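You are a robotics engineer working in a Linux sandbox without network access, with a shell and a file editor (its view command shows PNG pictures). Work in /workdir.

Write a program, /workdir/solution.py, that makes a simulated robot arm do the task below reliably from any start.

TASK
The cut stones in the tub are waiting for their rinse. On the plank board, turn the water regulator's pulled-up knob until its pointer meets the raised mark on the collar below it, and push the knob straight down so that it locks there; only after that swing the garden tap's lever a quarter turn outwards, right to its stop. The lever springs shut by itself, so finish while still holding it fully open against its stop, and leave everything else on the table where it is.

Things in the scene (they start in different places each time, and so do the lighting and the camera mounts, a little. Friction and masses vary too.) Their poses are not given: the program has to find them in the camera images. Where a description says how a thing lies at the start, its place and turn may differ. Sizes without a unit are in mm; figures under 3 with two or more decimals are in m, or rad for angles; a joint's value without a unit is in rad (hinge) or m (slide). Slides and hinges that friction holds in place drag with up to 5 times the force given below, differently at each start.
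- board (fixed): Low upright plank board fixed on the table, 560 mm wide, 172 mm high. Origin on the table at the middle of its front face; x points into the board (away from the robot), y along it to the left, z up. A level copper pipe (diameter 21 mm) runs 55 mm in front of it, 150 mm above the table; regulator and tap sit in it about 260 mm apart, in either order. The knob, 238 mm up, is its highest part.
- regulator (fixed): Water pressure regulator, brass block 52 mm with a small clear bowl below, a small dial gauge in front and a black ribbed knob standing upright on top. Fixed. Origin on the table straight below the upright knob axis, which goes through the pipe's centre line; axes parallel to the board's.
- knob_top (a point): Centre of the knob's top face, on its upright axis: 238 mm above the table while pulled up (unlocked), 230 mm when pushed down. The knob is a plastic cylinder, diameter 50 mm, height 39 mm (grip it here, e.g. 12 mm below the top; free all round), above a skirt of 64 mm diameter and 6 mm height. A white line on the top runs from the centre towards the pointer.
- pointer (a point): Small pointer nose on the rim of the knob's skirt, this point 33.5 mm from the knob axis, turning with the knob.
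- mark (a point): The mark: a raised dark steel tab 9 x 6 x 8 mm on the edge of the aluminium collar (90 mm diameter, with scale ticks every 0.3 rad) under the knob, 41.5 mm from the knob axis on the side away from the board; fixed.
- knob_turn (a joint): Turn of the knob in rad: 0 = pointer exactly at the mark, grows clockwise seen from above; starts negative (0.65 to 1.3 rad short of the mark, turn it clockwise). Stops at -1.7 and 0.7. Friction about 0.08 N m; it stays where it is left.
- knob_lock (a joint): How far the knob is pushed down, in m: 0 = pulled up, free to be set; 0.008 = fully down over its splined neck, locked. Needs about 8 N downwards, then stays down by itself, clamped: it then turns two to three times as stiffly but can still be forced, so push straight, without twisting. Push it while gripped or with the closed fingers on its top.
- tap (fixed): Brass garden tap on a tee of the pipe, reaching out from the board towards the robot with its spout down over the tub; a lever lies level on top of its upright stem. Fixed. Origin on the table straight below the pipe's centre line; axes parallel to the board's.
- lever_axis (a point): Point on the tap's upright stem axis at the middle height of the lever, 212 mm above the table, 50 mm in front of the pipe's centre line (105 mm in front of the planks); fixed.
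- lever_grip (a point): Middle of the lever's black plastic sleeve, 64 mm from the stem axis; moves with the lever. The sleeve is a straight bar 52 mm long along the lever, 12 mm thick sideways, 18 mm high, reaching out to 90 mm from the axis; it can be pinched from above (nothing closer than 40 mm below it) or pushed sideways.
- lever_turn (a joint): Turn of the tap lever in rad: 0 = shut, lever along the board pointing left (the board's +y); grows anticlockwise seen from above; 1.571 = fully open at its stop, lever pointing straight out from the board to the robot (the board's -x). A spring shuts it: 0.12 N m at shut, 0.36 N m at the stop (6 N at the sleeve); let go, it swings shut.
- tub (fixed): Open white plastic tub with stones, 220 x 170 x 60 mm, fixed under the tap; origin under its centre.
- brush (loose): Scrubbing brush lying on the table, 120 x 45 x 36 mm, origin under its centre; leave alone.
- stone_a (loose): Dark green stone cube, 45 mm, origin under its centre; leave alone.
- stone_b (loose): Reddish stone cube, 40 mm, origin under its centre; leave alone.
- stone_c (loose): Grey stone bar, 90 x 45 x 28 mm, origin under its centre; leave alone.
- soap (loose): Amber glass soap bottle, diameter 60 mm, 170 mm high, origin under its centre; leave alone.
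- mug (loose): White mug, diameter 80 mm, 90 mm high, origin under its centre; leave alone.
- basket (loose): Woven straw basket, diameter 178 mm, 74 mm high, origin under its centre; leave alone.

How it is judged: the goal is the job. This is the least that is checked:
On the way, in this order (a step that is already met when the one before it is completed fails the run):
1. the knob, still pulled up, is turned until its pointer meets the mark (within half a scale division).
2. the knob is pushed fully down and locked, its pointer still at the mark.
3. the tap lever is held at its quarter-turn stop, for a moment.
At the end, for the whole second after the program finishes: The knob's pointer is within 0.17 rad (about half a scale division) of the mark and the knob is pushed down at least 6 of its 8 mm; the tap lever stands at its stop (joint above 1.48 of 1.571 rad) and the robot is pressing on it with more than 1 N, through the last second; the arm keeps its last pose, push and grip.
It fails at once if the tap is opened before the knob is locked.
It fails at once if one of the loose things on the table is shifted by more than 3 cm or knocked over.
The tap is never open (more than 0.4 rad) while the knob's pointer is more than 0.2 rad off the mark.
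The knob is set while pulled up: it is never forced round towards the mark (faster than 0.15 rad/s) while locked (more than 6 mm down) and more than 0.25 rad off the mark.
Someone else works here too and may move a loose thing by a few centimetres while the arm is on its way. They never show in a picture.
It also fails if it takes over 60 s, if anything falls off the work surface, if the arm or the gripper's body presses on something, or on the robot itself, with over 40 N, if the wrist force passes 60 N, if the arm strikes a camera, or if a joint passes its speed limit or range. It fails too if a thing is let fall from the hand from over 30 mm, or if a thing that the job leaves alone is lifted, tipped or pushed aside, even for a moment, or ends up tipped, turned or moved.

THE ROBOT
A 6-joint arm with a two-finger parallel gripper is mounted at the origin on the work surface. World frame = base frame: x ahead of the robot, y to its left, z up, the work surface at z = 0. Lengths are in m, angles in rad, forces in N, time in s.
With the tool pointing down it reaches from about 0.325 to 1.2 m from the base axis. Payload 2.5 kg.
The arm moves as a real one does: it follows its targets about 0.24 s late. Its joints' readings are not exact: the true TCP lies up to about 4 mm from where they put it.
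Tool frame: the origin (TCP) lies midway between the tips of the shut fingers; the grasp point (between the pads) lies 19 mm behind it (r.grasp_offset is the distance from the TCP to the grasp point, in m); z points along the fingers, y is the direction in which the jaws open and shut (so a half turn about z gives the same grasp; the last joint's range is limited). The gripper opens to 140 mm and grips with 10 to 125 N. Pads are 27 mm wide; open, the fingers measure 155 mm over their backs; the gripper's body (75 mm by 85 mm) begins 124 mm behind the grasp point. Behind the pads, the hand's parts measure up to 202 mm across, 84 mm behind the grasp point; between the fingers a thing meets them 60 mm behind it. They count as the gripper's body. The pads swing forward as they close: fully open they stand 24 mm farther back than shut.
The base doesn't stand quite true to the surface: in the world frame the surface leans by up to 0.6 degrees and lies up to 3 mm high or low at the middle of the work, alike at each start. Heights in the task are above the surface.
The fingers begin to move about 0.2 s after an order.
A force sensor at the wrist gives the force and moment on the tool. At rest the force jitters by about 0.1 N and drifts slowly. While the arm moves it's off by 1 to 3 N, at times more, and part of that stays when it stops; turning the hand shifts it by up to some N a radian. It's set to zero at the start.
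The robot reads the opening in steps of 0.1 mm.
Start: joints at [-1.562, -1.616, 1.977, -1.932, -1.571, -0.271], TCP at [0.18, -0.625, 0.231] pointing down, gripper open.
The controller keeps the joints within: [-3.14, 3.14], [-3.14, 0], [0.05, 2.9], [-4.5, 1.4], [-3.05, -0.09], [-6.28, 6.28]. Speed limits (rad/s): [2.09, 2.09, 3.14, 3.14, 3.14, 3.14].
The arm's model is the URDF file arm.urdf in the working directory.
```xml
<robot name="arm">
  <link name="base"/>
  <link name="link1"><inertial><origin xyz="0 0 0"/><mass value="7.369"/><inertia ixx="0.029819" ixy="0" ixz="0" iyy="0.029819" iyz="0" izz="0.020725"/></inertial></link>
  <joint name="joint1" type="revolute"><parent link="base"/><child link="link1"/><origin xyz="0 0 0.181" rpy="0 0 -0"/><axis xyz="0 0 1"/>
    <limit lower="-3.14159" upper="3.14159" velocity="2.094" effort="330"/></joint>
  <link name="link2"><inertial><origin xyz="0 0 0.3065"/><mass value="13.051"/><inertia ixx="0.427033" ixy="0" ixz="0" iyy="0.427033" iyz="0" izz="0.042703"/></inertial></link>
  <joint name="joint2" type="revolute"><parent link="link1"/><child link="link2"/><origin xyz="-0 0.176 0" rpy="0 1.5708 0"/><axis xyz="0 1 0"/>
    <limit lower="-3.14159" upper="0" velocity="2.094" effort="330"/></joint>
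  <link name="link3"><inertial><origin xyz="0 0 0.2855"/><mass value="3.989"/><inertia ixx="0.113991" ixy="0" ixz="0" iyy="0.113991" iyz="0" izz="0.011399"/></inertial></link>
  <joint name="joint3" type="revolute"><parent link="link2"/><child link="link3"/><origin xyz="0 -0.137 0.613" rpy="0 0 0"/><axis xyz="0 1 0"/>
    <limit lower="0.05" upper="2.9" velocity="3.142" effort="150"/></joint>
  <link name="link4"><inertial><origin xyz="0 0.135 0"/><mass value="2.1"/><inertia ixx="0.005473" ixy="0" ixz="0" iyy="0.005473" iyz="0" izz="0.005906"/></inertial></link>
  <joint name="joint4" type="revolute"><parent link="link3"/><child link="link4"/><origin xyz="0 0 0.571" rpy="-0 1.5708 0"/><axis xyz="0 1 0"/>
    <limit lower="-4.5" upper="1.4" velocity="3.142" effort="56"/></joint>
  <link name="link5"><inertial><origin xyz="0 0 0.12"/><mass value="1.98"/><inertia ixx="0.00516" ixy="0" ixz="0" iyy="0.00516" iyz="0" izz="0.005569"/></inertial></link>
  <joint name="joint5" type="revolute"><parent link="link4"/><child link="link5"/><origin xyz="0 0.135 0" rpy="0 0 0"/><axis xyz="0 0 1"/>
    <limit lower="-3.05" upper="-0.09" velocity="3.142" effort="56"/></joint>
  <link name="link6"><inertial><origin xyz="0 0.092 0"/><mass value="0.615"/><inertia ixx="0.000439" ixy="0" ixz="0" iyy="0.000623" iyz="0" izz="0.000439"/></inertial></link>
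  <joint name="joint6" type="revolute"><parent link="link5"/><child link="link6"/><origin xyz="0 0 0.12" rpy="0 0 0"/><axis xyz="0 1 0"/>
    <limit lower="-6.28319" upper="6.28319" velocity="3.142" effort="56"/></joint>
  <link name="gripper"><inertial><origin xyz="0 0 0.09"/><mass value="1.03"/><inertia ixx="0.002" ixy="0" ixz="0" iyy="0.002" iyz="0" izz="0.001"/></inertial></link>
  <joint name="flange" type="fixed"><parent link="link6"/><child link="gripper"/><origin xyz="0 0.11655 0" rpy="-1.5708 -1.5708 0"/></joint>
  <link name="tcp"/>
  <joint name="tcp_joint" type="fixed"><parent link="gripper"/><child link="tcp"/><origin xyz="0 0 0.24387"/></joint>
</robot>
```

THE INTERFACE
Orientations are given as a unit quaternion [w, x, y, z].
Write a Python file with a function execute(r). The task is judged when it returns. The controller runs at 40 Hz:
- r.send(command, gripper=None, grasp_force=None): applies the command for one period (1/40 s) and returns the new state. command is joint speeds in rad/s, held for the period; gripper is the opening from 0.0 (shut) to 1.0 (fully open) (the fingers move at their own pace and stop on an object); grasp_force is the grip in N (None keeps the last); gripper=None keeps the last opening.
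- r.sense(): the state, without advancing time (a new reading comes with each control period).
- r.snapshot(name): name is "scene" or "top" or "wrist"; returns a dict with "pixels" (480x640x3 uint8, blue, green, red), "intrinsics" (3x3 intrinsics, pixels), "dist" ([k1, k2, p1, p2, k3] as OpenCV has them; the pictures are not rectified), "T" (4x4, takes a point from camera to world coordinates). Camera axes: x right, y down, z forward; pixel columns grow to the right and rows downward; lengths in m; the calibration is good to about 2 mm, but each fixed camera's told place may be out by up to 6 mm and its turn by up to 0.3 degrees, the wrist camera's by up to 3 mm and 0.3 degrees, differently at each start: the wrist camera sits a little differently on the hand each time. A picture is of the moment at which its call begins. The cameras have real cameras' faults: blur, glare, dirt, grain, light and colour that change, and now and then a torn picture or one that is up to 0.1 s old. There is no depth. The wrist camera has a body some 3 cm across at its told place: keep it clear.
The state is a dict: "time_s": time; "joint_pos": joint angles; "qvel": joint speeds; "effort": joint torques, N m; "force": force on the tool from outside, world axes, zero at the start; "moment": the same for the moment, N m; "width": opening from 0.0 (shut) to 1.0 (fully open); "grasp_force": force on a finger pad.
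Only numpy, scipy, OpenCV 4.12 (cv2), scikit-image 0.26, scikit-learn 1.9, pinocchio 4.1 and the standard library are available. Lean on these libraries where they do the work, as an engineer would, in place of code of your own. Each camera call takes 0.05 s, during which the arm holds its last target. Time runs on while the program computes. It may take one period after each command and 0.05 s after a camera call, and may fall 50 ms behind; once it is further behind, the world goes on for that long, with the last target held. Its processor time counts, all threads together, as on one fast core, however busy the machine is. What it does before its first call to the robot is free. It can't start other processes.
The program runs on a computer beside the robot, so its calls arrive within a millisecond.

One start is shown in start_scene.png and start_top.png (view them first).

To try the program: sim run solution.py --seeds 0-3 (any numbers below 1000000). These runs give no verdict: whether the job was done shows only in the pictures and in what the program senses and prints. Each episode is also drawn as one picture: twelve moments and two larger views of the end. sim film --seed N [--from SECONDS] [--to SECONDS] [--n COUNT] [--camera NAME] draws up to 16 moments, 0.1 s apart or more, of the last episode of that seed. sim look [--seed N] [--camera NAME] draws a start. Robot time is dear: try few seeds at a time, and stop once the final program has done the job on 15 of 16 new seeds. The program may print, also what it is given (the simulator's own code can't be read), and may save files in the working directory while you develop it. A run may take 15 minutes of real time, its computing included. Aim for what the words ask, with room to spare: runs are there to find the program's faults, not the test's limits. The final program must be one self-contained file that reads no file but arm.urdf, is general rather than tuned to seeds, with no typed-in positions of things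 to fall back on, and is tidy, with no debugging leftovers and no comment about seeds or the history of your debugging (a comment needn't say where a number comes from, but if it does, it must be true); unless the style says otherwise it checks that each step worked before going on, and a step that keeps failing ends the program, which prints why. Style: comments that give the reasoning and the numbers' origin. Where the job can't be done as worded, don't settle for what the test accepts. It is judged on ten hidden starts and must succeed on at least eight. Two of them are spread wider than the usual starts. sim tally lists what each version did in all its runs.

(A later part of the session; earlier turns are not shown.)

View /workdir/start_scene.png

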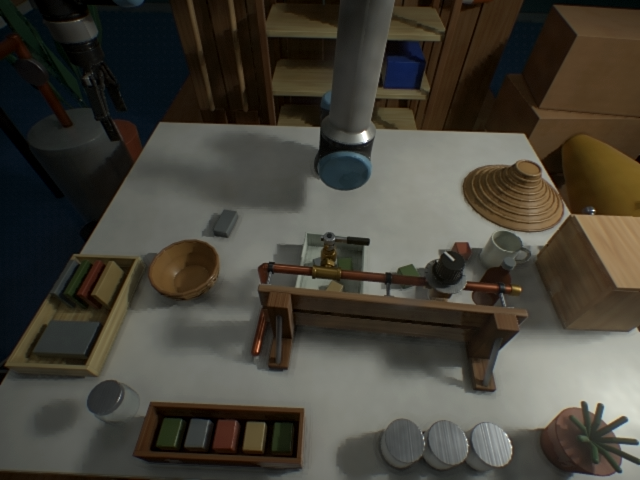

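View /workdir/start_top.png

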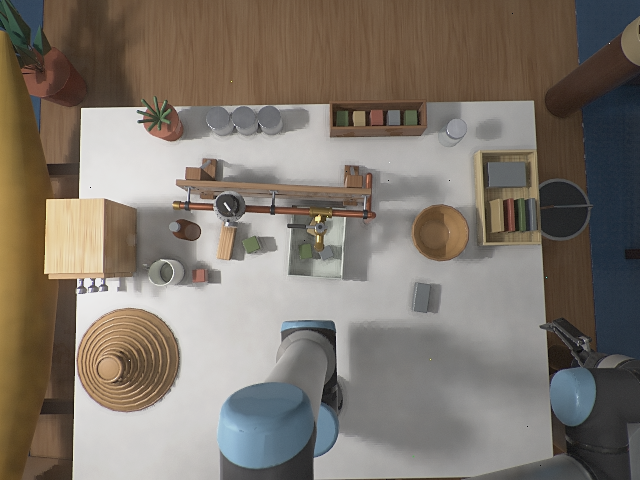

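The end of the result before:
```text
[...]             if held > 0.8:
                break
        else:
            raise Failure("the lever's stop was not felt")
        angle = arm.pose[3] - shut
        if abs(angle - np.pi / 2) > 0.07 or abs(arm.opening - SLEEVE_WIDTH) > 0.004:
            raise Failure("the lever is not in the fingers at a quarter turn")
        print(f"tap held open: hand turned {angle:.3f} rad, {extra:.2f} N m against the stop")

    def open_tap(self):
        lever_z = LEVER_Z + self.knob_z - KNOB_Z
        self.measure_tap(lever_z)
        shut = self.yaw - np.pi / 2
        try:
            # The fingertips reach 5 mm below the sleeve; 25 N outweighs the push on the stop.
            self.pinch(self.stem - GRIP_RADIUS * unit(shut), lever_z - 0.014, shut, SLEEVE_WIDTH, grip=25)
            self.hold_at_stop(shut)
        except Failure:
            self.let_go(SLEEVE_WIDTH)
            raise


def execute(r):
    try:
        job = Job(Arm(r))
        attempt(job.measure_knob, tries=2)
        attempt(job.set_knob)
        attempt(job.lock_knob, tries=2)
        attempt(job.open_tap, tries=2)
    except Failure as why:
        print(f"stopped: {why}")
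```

```bash
cd /workdir; sim run solution.py --seeds 1004-1009 | grep -v drawn
```

```text
seed 1004: ran (39.54 s, 0.37 s of it while the program computed)
  peaks (forces smoothed over 0.04 s; joint_speed as a share of its limit): {'wrist_N': 28.36, 'joint_speed': 0.57}
  printed:
    knob at [0.521  0.1082], its top at 0.2359 m, pointer -0.783 rad from the mark
    knob turned: pointer -0.011 rad from the mark
    knob pushed: 7.8 mm down, pointer -0.003 rad from the mark
    tap's stem at [ 0.5236 -0.1575]
    tap held open: hand turned 1.581 rad, 0.71 N m against the stop
seed 1005: ran (39.49 s, 0.37 s of it while the program computed)
  peaks (forces smoothed over 0.04 s; joint_speed as a share of its limit): {'wrist_N': 23.92, 'joint_speed': 0.56}
  printed:
    knob at [0.5458 0.1878], its top at 0.2350 m, pointer -1.039 rad from the mark
    knob turned: pointer -0.010 rad from the mark
    knob pushed: 7.8 mm down, pointer -0.008 rad from the mark
    tap's stem at [ 0.5294 -0.1027]
    tap held open: hand turned 1.574 rad, 0.74 N m against the stop
seed 1006: ran (39.03 s, 0.3 s of it while the program computed)
  peaks (forces smoothed over 0.04 s; joint_speed as a share of its limit): {'wrist_N': 30.54, 'joint_speed': 0.57}
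  printed:
    knob at [0.5807 0.1791], its top at 0.2319 m, pointer -1.002 rad from the mark
    knob turned: pointer -0.004 rad from the mark
    knob pushed: 7.8 mm down, pointer +0.003 rad from the mark
    tap's stem at [ 0.4801 -0.0523]
    tap held open: hand turned 1.575 rad, 0.73 N m against the stop
seed 1007: ran (39.1 s, 0.38 s of it while the program computed)
  peaks (forces smoothed over 0.04 s; joint_speed as a share of its limit): {'wrist_N': 30.44, 'joint_speed': 0.57}
  printed:
    knob at [0.5157 0.1277], its top at 0.2342 m, pointer -0.679 rad from the mark
    knob turned: pointer -0.029 rad from the mark
    knob pushed: 8.2 mm down, pointer -0.009 rad from the mark
    tap's stem at [ 0.4425 -0.1623]
    tap held open: hand turned 1.576 rad, 0.71 N m against the stop
seed 1008: ran (39.91 s, 0.28 s of it while the program computed)
  peaks (forces smoothed over 0.04 s; joint_speed as a share of its limit): {'wrist_N': 25.24, 'joint_speed': 0.54}
  printed:
    knob at [0.4706 0.1789], its top at 0.2371 m, pointer -1.158 rad from the mark
    knob turned: pointer -0.006 rad from the mark
    knob pushed: 7.6 mm down, pointer -0.005 rad from the mark
    tap's stem at [ 0.5027 -0.1033]
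    tap held open: hand turned 1.577 rad, 0.73 N m against the stop
seed 1009: ran (39.08 s, 0.36 s of it while the program computed)
  peaks (forces smoothed over 0.04 s; joint_speed as a share of its limit): {'wrist_N': 23.97, 'joint_speed': 0.56}
  printed:
    knob at [0.5712 0.0896], its top at 0.2337 m, pointer -0.996 rad from the mark
    knob turned: pointer +0.002 rad from the mark
    knob pushed: 7.4 mm down, pointer +0.006 rad from the mark
    tap's stem at [ 0.567  -0.1942]
    tap held open: hand turned 1.576 rad, 0.73 N m against the stop
6 run
```

```bash
cd /workdir; sim run solution.py --seeds 1010-1015 | grep -v drawn; sim tally; python3 - <<'E'
import cv2,glob,numpy as np
im=[cv2.imread(sorted(glob.glob(f'pics/film_*_{s}.png'))[-1])[675:] for s in range(1000,1016)]
im=[np.hstack([i[60:330,150:480],cv2.resize(i[120:300,730:1060],(495,270))]) for i in im]
for n in (0,1):cv2.imwrite(f'm{n}.png',np.vstack([np.hstack(im[i:i+2]) for i in range(8*n,8*n+8,2)]))
import pickle
for f in sorted(glob.glob('d/r_*'))[5:]:
    D=pickle.load(open(f,'rb'));L=D['log'];e=dict(D['ev']);t=L[:,0]
    k=(t>e['set_knob'])&(t<e['lock_knob']);l=t>e['open_tap']
    print('turn: Mz %.2f F %.1f Fz %.1f | lever F %.1f'%(L[k,12].max(),np.linalg.norm(L[k,9:12],axis=1).max(),L[k,11].max(),np.linalg.norm(L[l,9:12],axis=1).max()))
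E
```

View /workdir/m0.png

View /workdir/m1.png

```text
seed 1010: ran (38.65 s, 0.35 s of it while the program computed)
  peaks (forces smoothed over 0.04 s; joint_speed as a share of its limit): {'wrist_N': 29.89, 'joint_speed': 0.57}
  printed:
    knob at [0.5544 0.0601], its top at 0.2319 m, pointer -0.835 rad from the mark
    knob turned: pointer +0.001 rad from the mark
    knob pushed: 7.2 mm down, pointer -0.000 rad from the mark
    tap's stem at [ 0.5574 -0.2093]
    tap held open: hand turned 1.577 rad, 0.73 N m against the stop
seed 1011: ran (39.26 s, 0.28 s of it while the program computed)
  peaks (forces smoothed over 0.04 s; joint_speed as a share of its limit): {'wrist_N': 29.36, 'joint_speed': 0.57}
  printed:
    knob at [0.588  0.1697], its top at 0.2333 m, pointer -0.731 rad from the mark
    knob turned: pointer -0.009 rad from the mark
    knob pushed: 8.0 mm down, pointer -0.002 rad from the mark
    tap's stem at [ 0.4931 -0.0736]
    tap held open: hand turned 1.577 rad, 0.74 N m against the stop
seed 1012: ran (39.19 s, 0.37 s of it while the program computed)
  peaks (forces smoothed over 0.04 s; joint_speed as a share of its limit): {'wrist_N': 31.04, 'joint_speed': 0.57}
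  printed:
    knob at [0.4701 0.0849], its top at 0.2351 m, pointer -1.112 rad from the mark
    knob turned: pointer -0.006 rad from the mark
    knob pushed: 8.0 mm down, pointer -0.004 rad from the mark
    tap's stem at [ 0.4341 -0.177 ]
    tap held open: hand turned 1.576 rad, 0.71 N m against the stop
seed 1013: ran (39.55 s, 0.3 s of it while the program computed)
  peaks (forces smoothed over 0.04 s; joint_speed as a share of its limit): {'wrist_N': 27.72, 'joint_speed': 0.57}
  printed:
    knob at [ 0.5428 -0.1312], its top at 0.2347 m, pointer -0.977 rad from the mark
    knob turned: pointer +0.004 rad from the mark
    knob pushed: 7.4 mm down, pointer +0.004 rad from the mark
    tap's stem at [0.4811 0.114 ]
    tap held open: hand turned 1.585 rad, 0.71 N m against the stop
seed 1014: ran (39.23 s, 0.38 s of it while the program computed)
  peaks (forces smoothed over 0.04 s; joint_speed as a share of its limit): {'wrist_N': 30.6, 'joint_speed': 0.5}
  printed:
    knob at [0.4389 0.1409], its top at 0.2352 m, pointer -0.721 rad from the mark
    knob turned: pointer -0.006 rad from the mark
    knob pushed: 6.8 mm down, pointer -0.011 rad from the mark
    tap's stem at [ 0.5434 -0.0885]
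    tap held open: hand turned 1.578 rad, 0.70 N m against the stop
seed 1015: ran (39.46 s, 0.38 s of it while the program computed)
  peaks (forces smoothed over 0.04 s; joint_speed as a share of its limit): {'wrist_N': 30.49, 'joint_speed': 0.57}
  printed:
    knob at [0.5138 0.002 ], its top at 0.2345 m, pointer -0.707 rad from the mark
    knob turned: pointer -0.016 rad from the mark
    knob pushed: 7.7 mm down, pointer -0.005 rad from the mark
    tap's stem at [0.4118 0.2392]
    tap held open: hand turned 1.589 rad, 0.73 N m against the stop
6 run
version 1, probe.py: 1 runs, on seeds 0; peak wrist force 0 N, highest fall 0 mm, largest shift of a thing to be left alone 0 mm
version 2, probe.py: 2 runs, on seeds 1-2; peak wrist force 1 N, highest fall 0 mm, largest shift of a thing to be left alone 0 mm
version 3, dev.py: 1 runs, on seeds 1; peak wrist force 45 N, highest fall 0 mm, largest shift of a thing to be left alone 0 mm
version 4, dev.py: 4 runs, on seeds 9,11,17,39; peak wrist force 38 N, highest fall 0 mm, largest shift of a thing to be left alone 0 mm
version 5, dev.py: 4 runs, on seeds 11,65,72,80; peak wrist force 30 N, highest fall 0 mm, largest shift of a thing to be left alone 0 mm
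version 6, dev.py: 4 runs, on seeds 1000-1003; peak wrist force 31 N, highest fall 0 mm, largest shift of a thing to be left alone 0 mm
version 7, solution.py as it stands: 12 runs, on seeds 1004-1015; peak wrist force 31 N, highest fall 0 mm, largest shift of a thing to be left alone 0 mm
turn: Mz 0.28 F 5.0 Fz 3.0 | lever F 12.7
turn: Mz 0.39 F 4.8 Fz 3.3 | lever F 14.1
turn: Mz 0.17 F 3.2 Fz 2.8 | lever F 11.6
turn: Mz 0.23 F 4.3 Fz 3.1 | lever F 8.8
turn: Mz 0.24 F 6.4 Fz 3.9 | lever F 10.0
turn: Mz 0.29 F 7.7 Fz 4.3 | lever F 7.8
turn: Mz 0.16 F 5.1 Fz 3.4 | lever F 12.4
turn: Mz 0.30 F 4.6 Fz 3.0 | lever F 8.6
```

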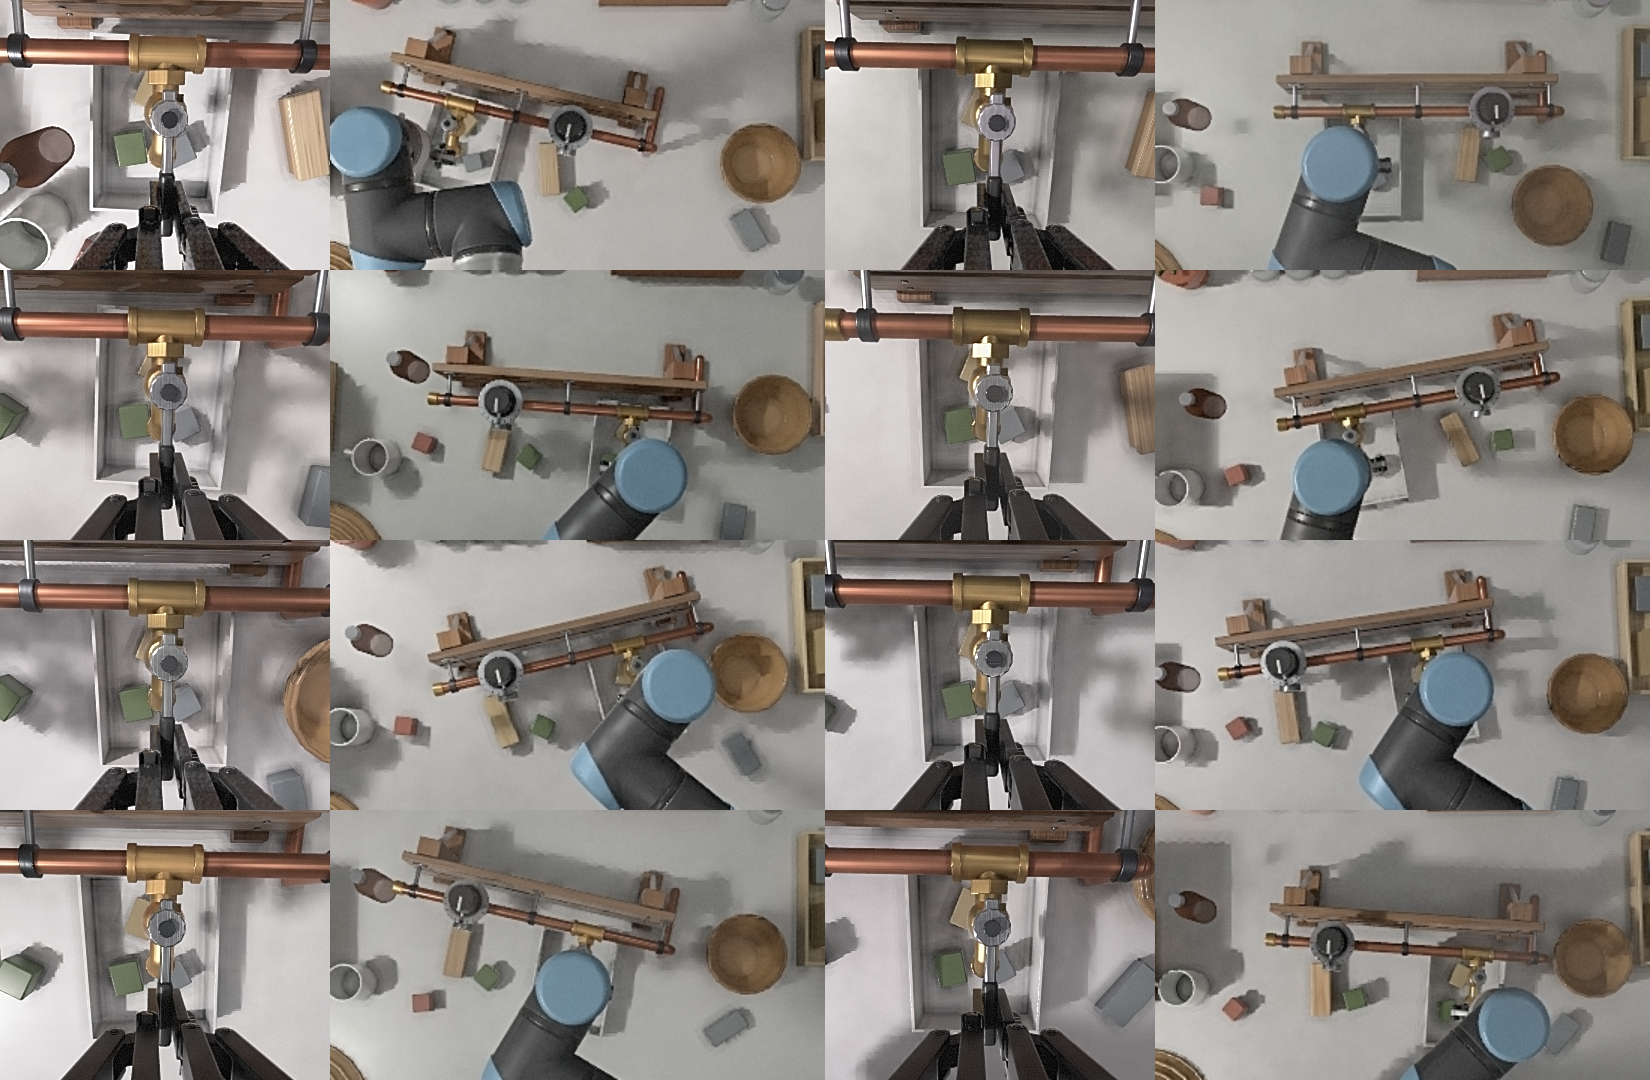

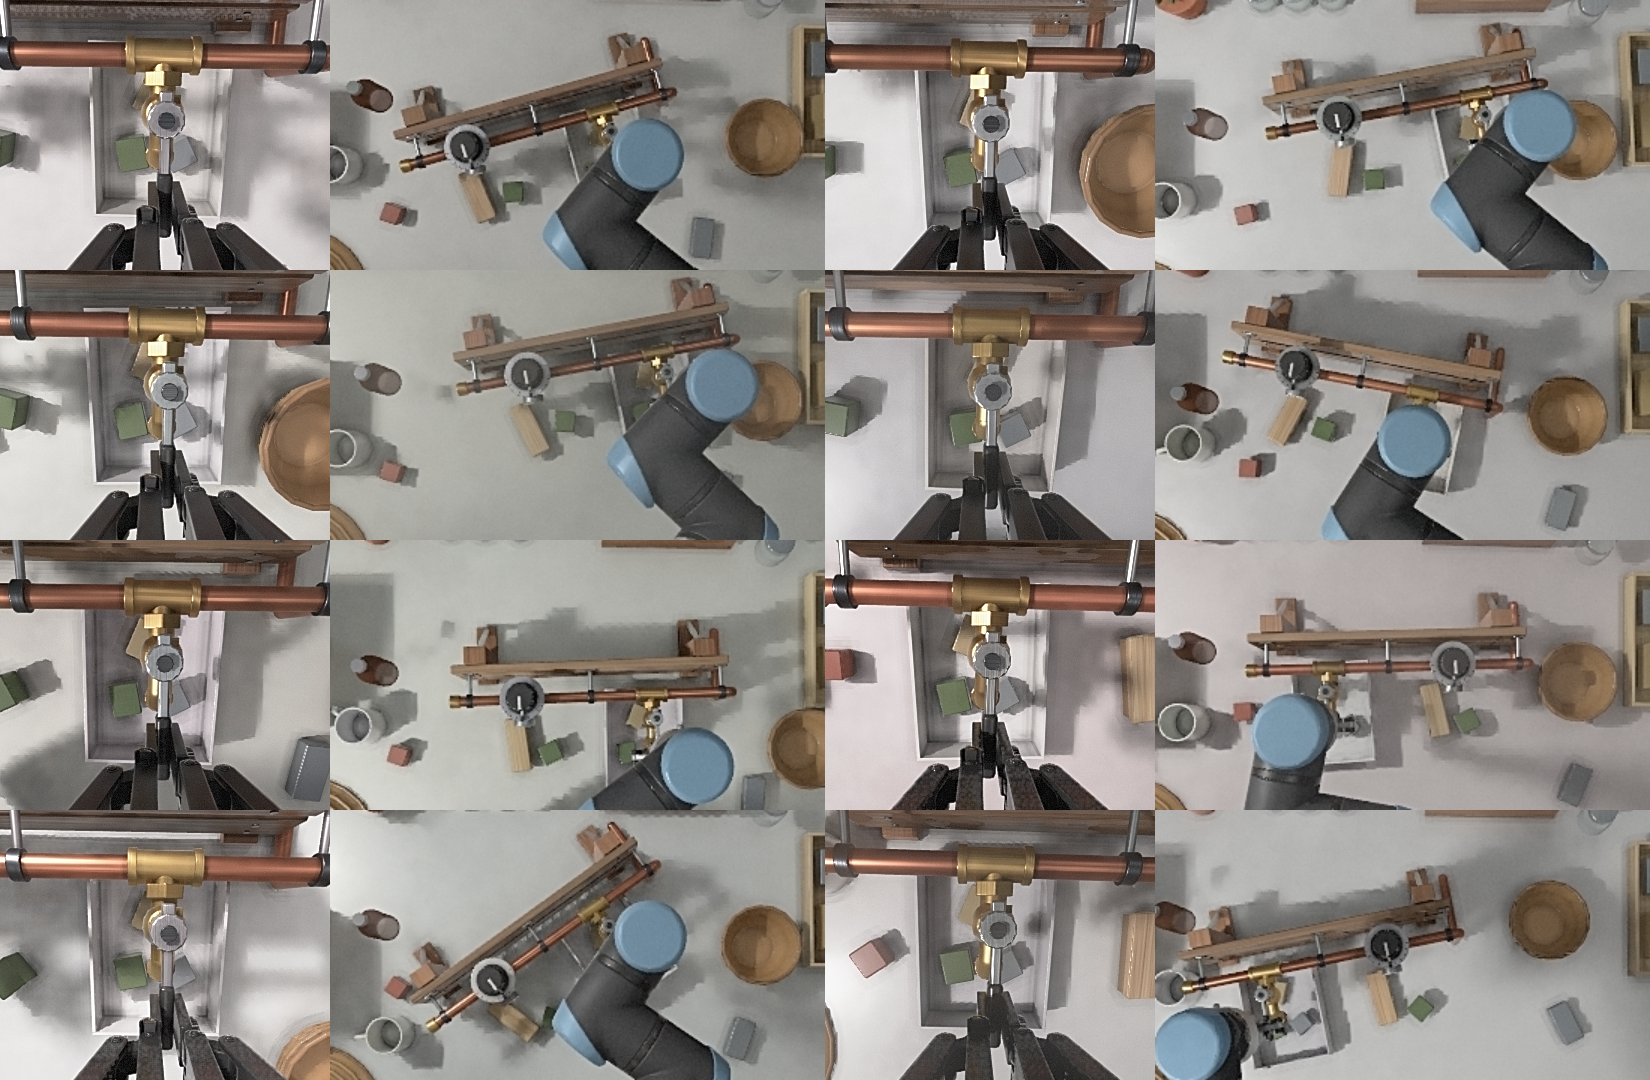

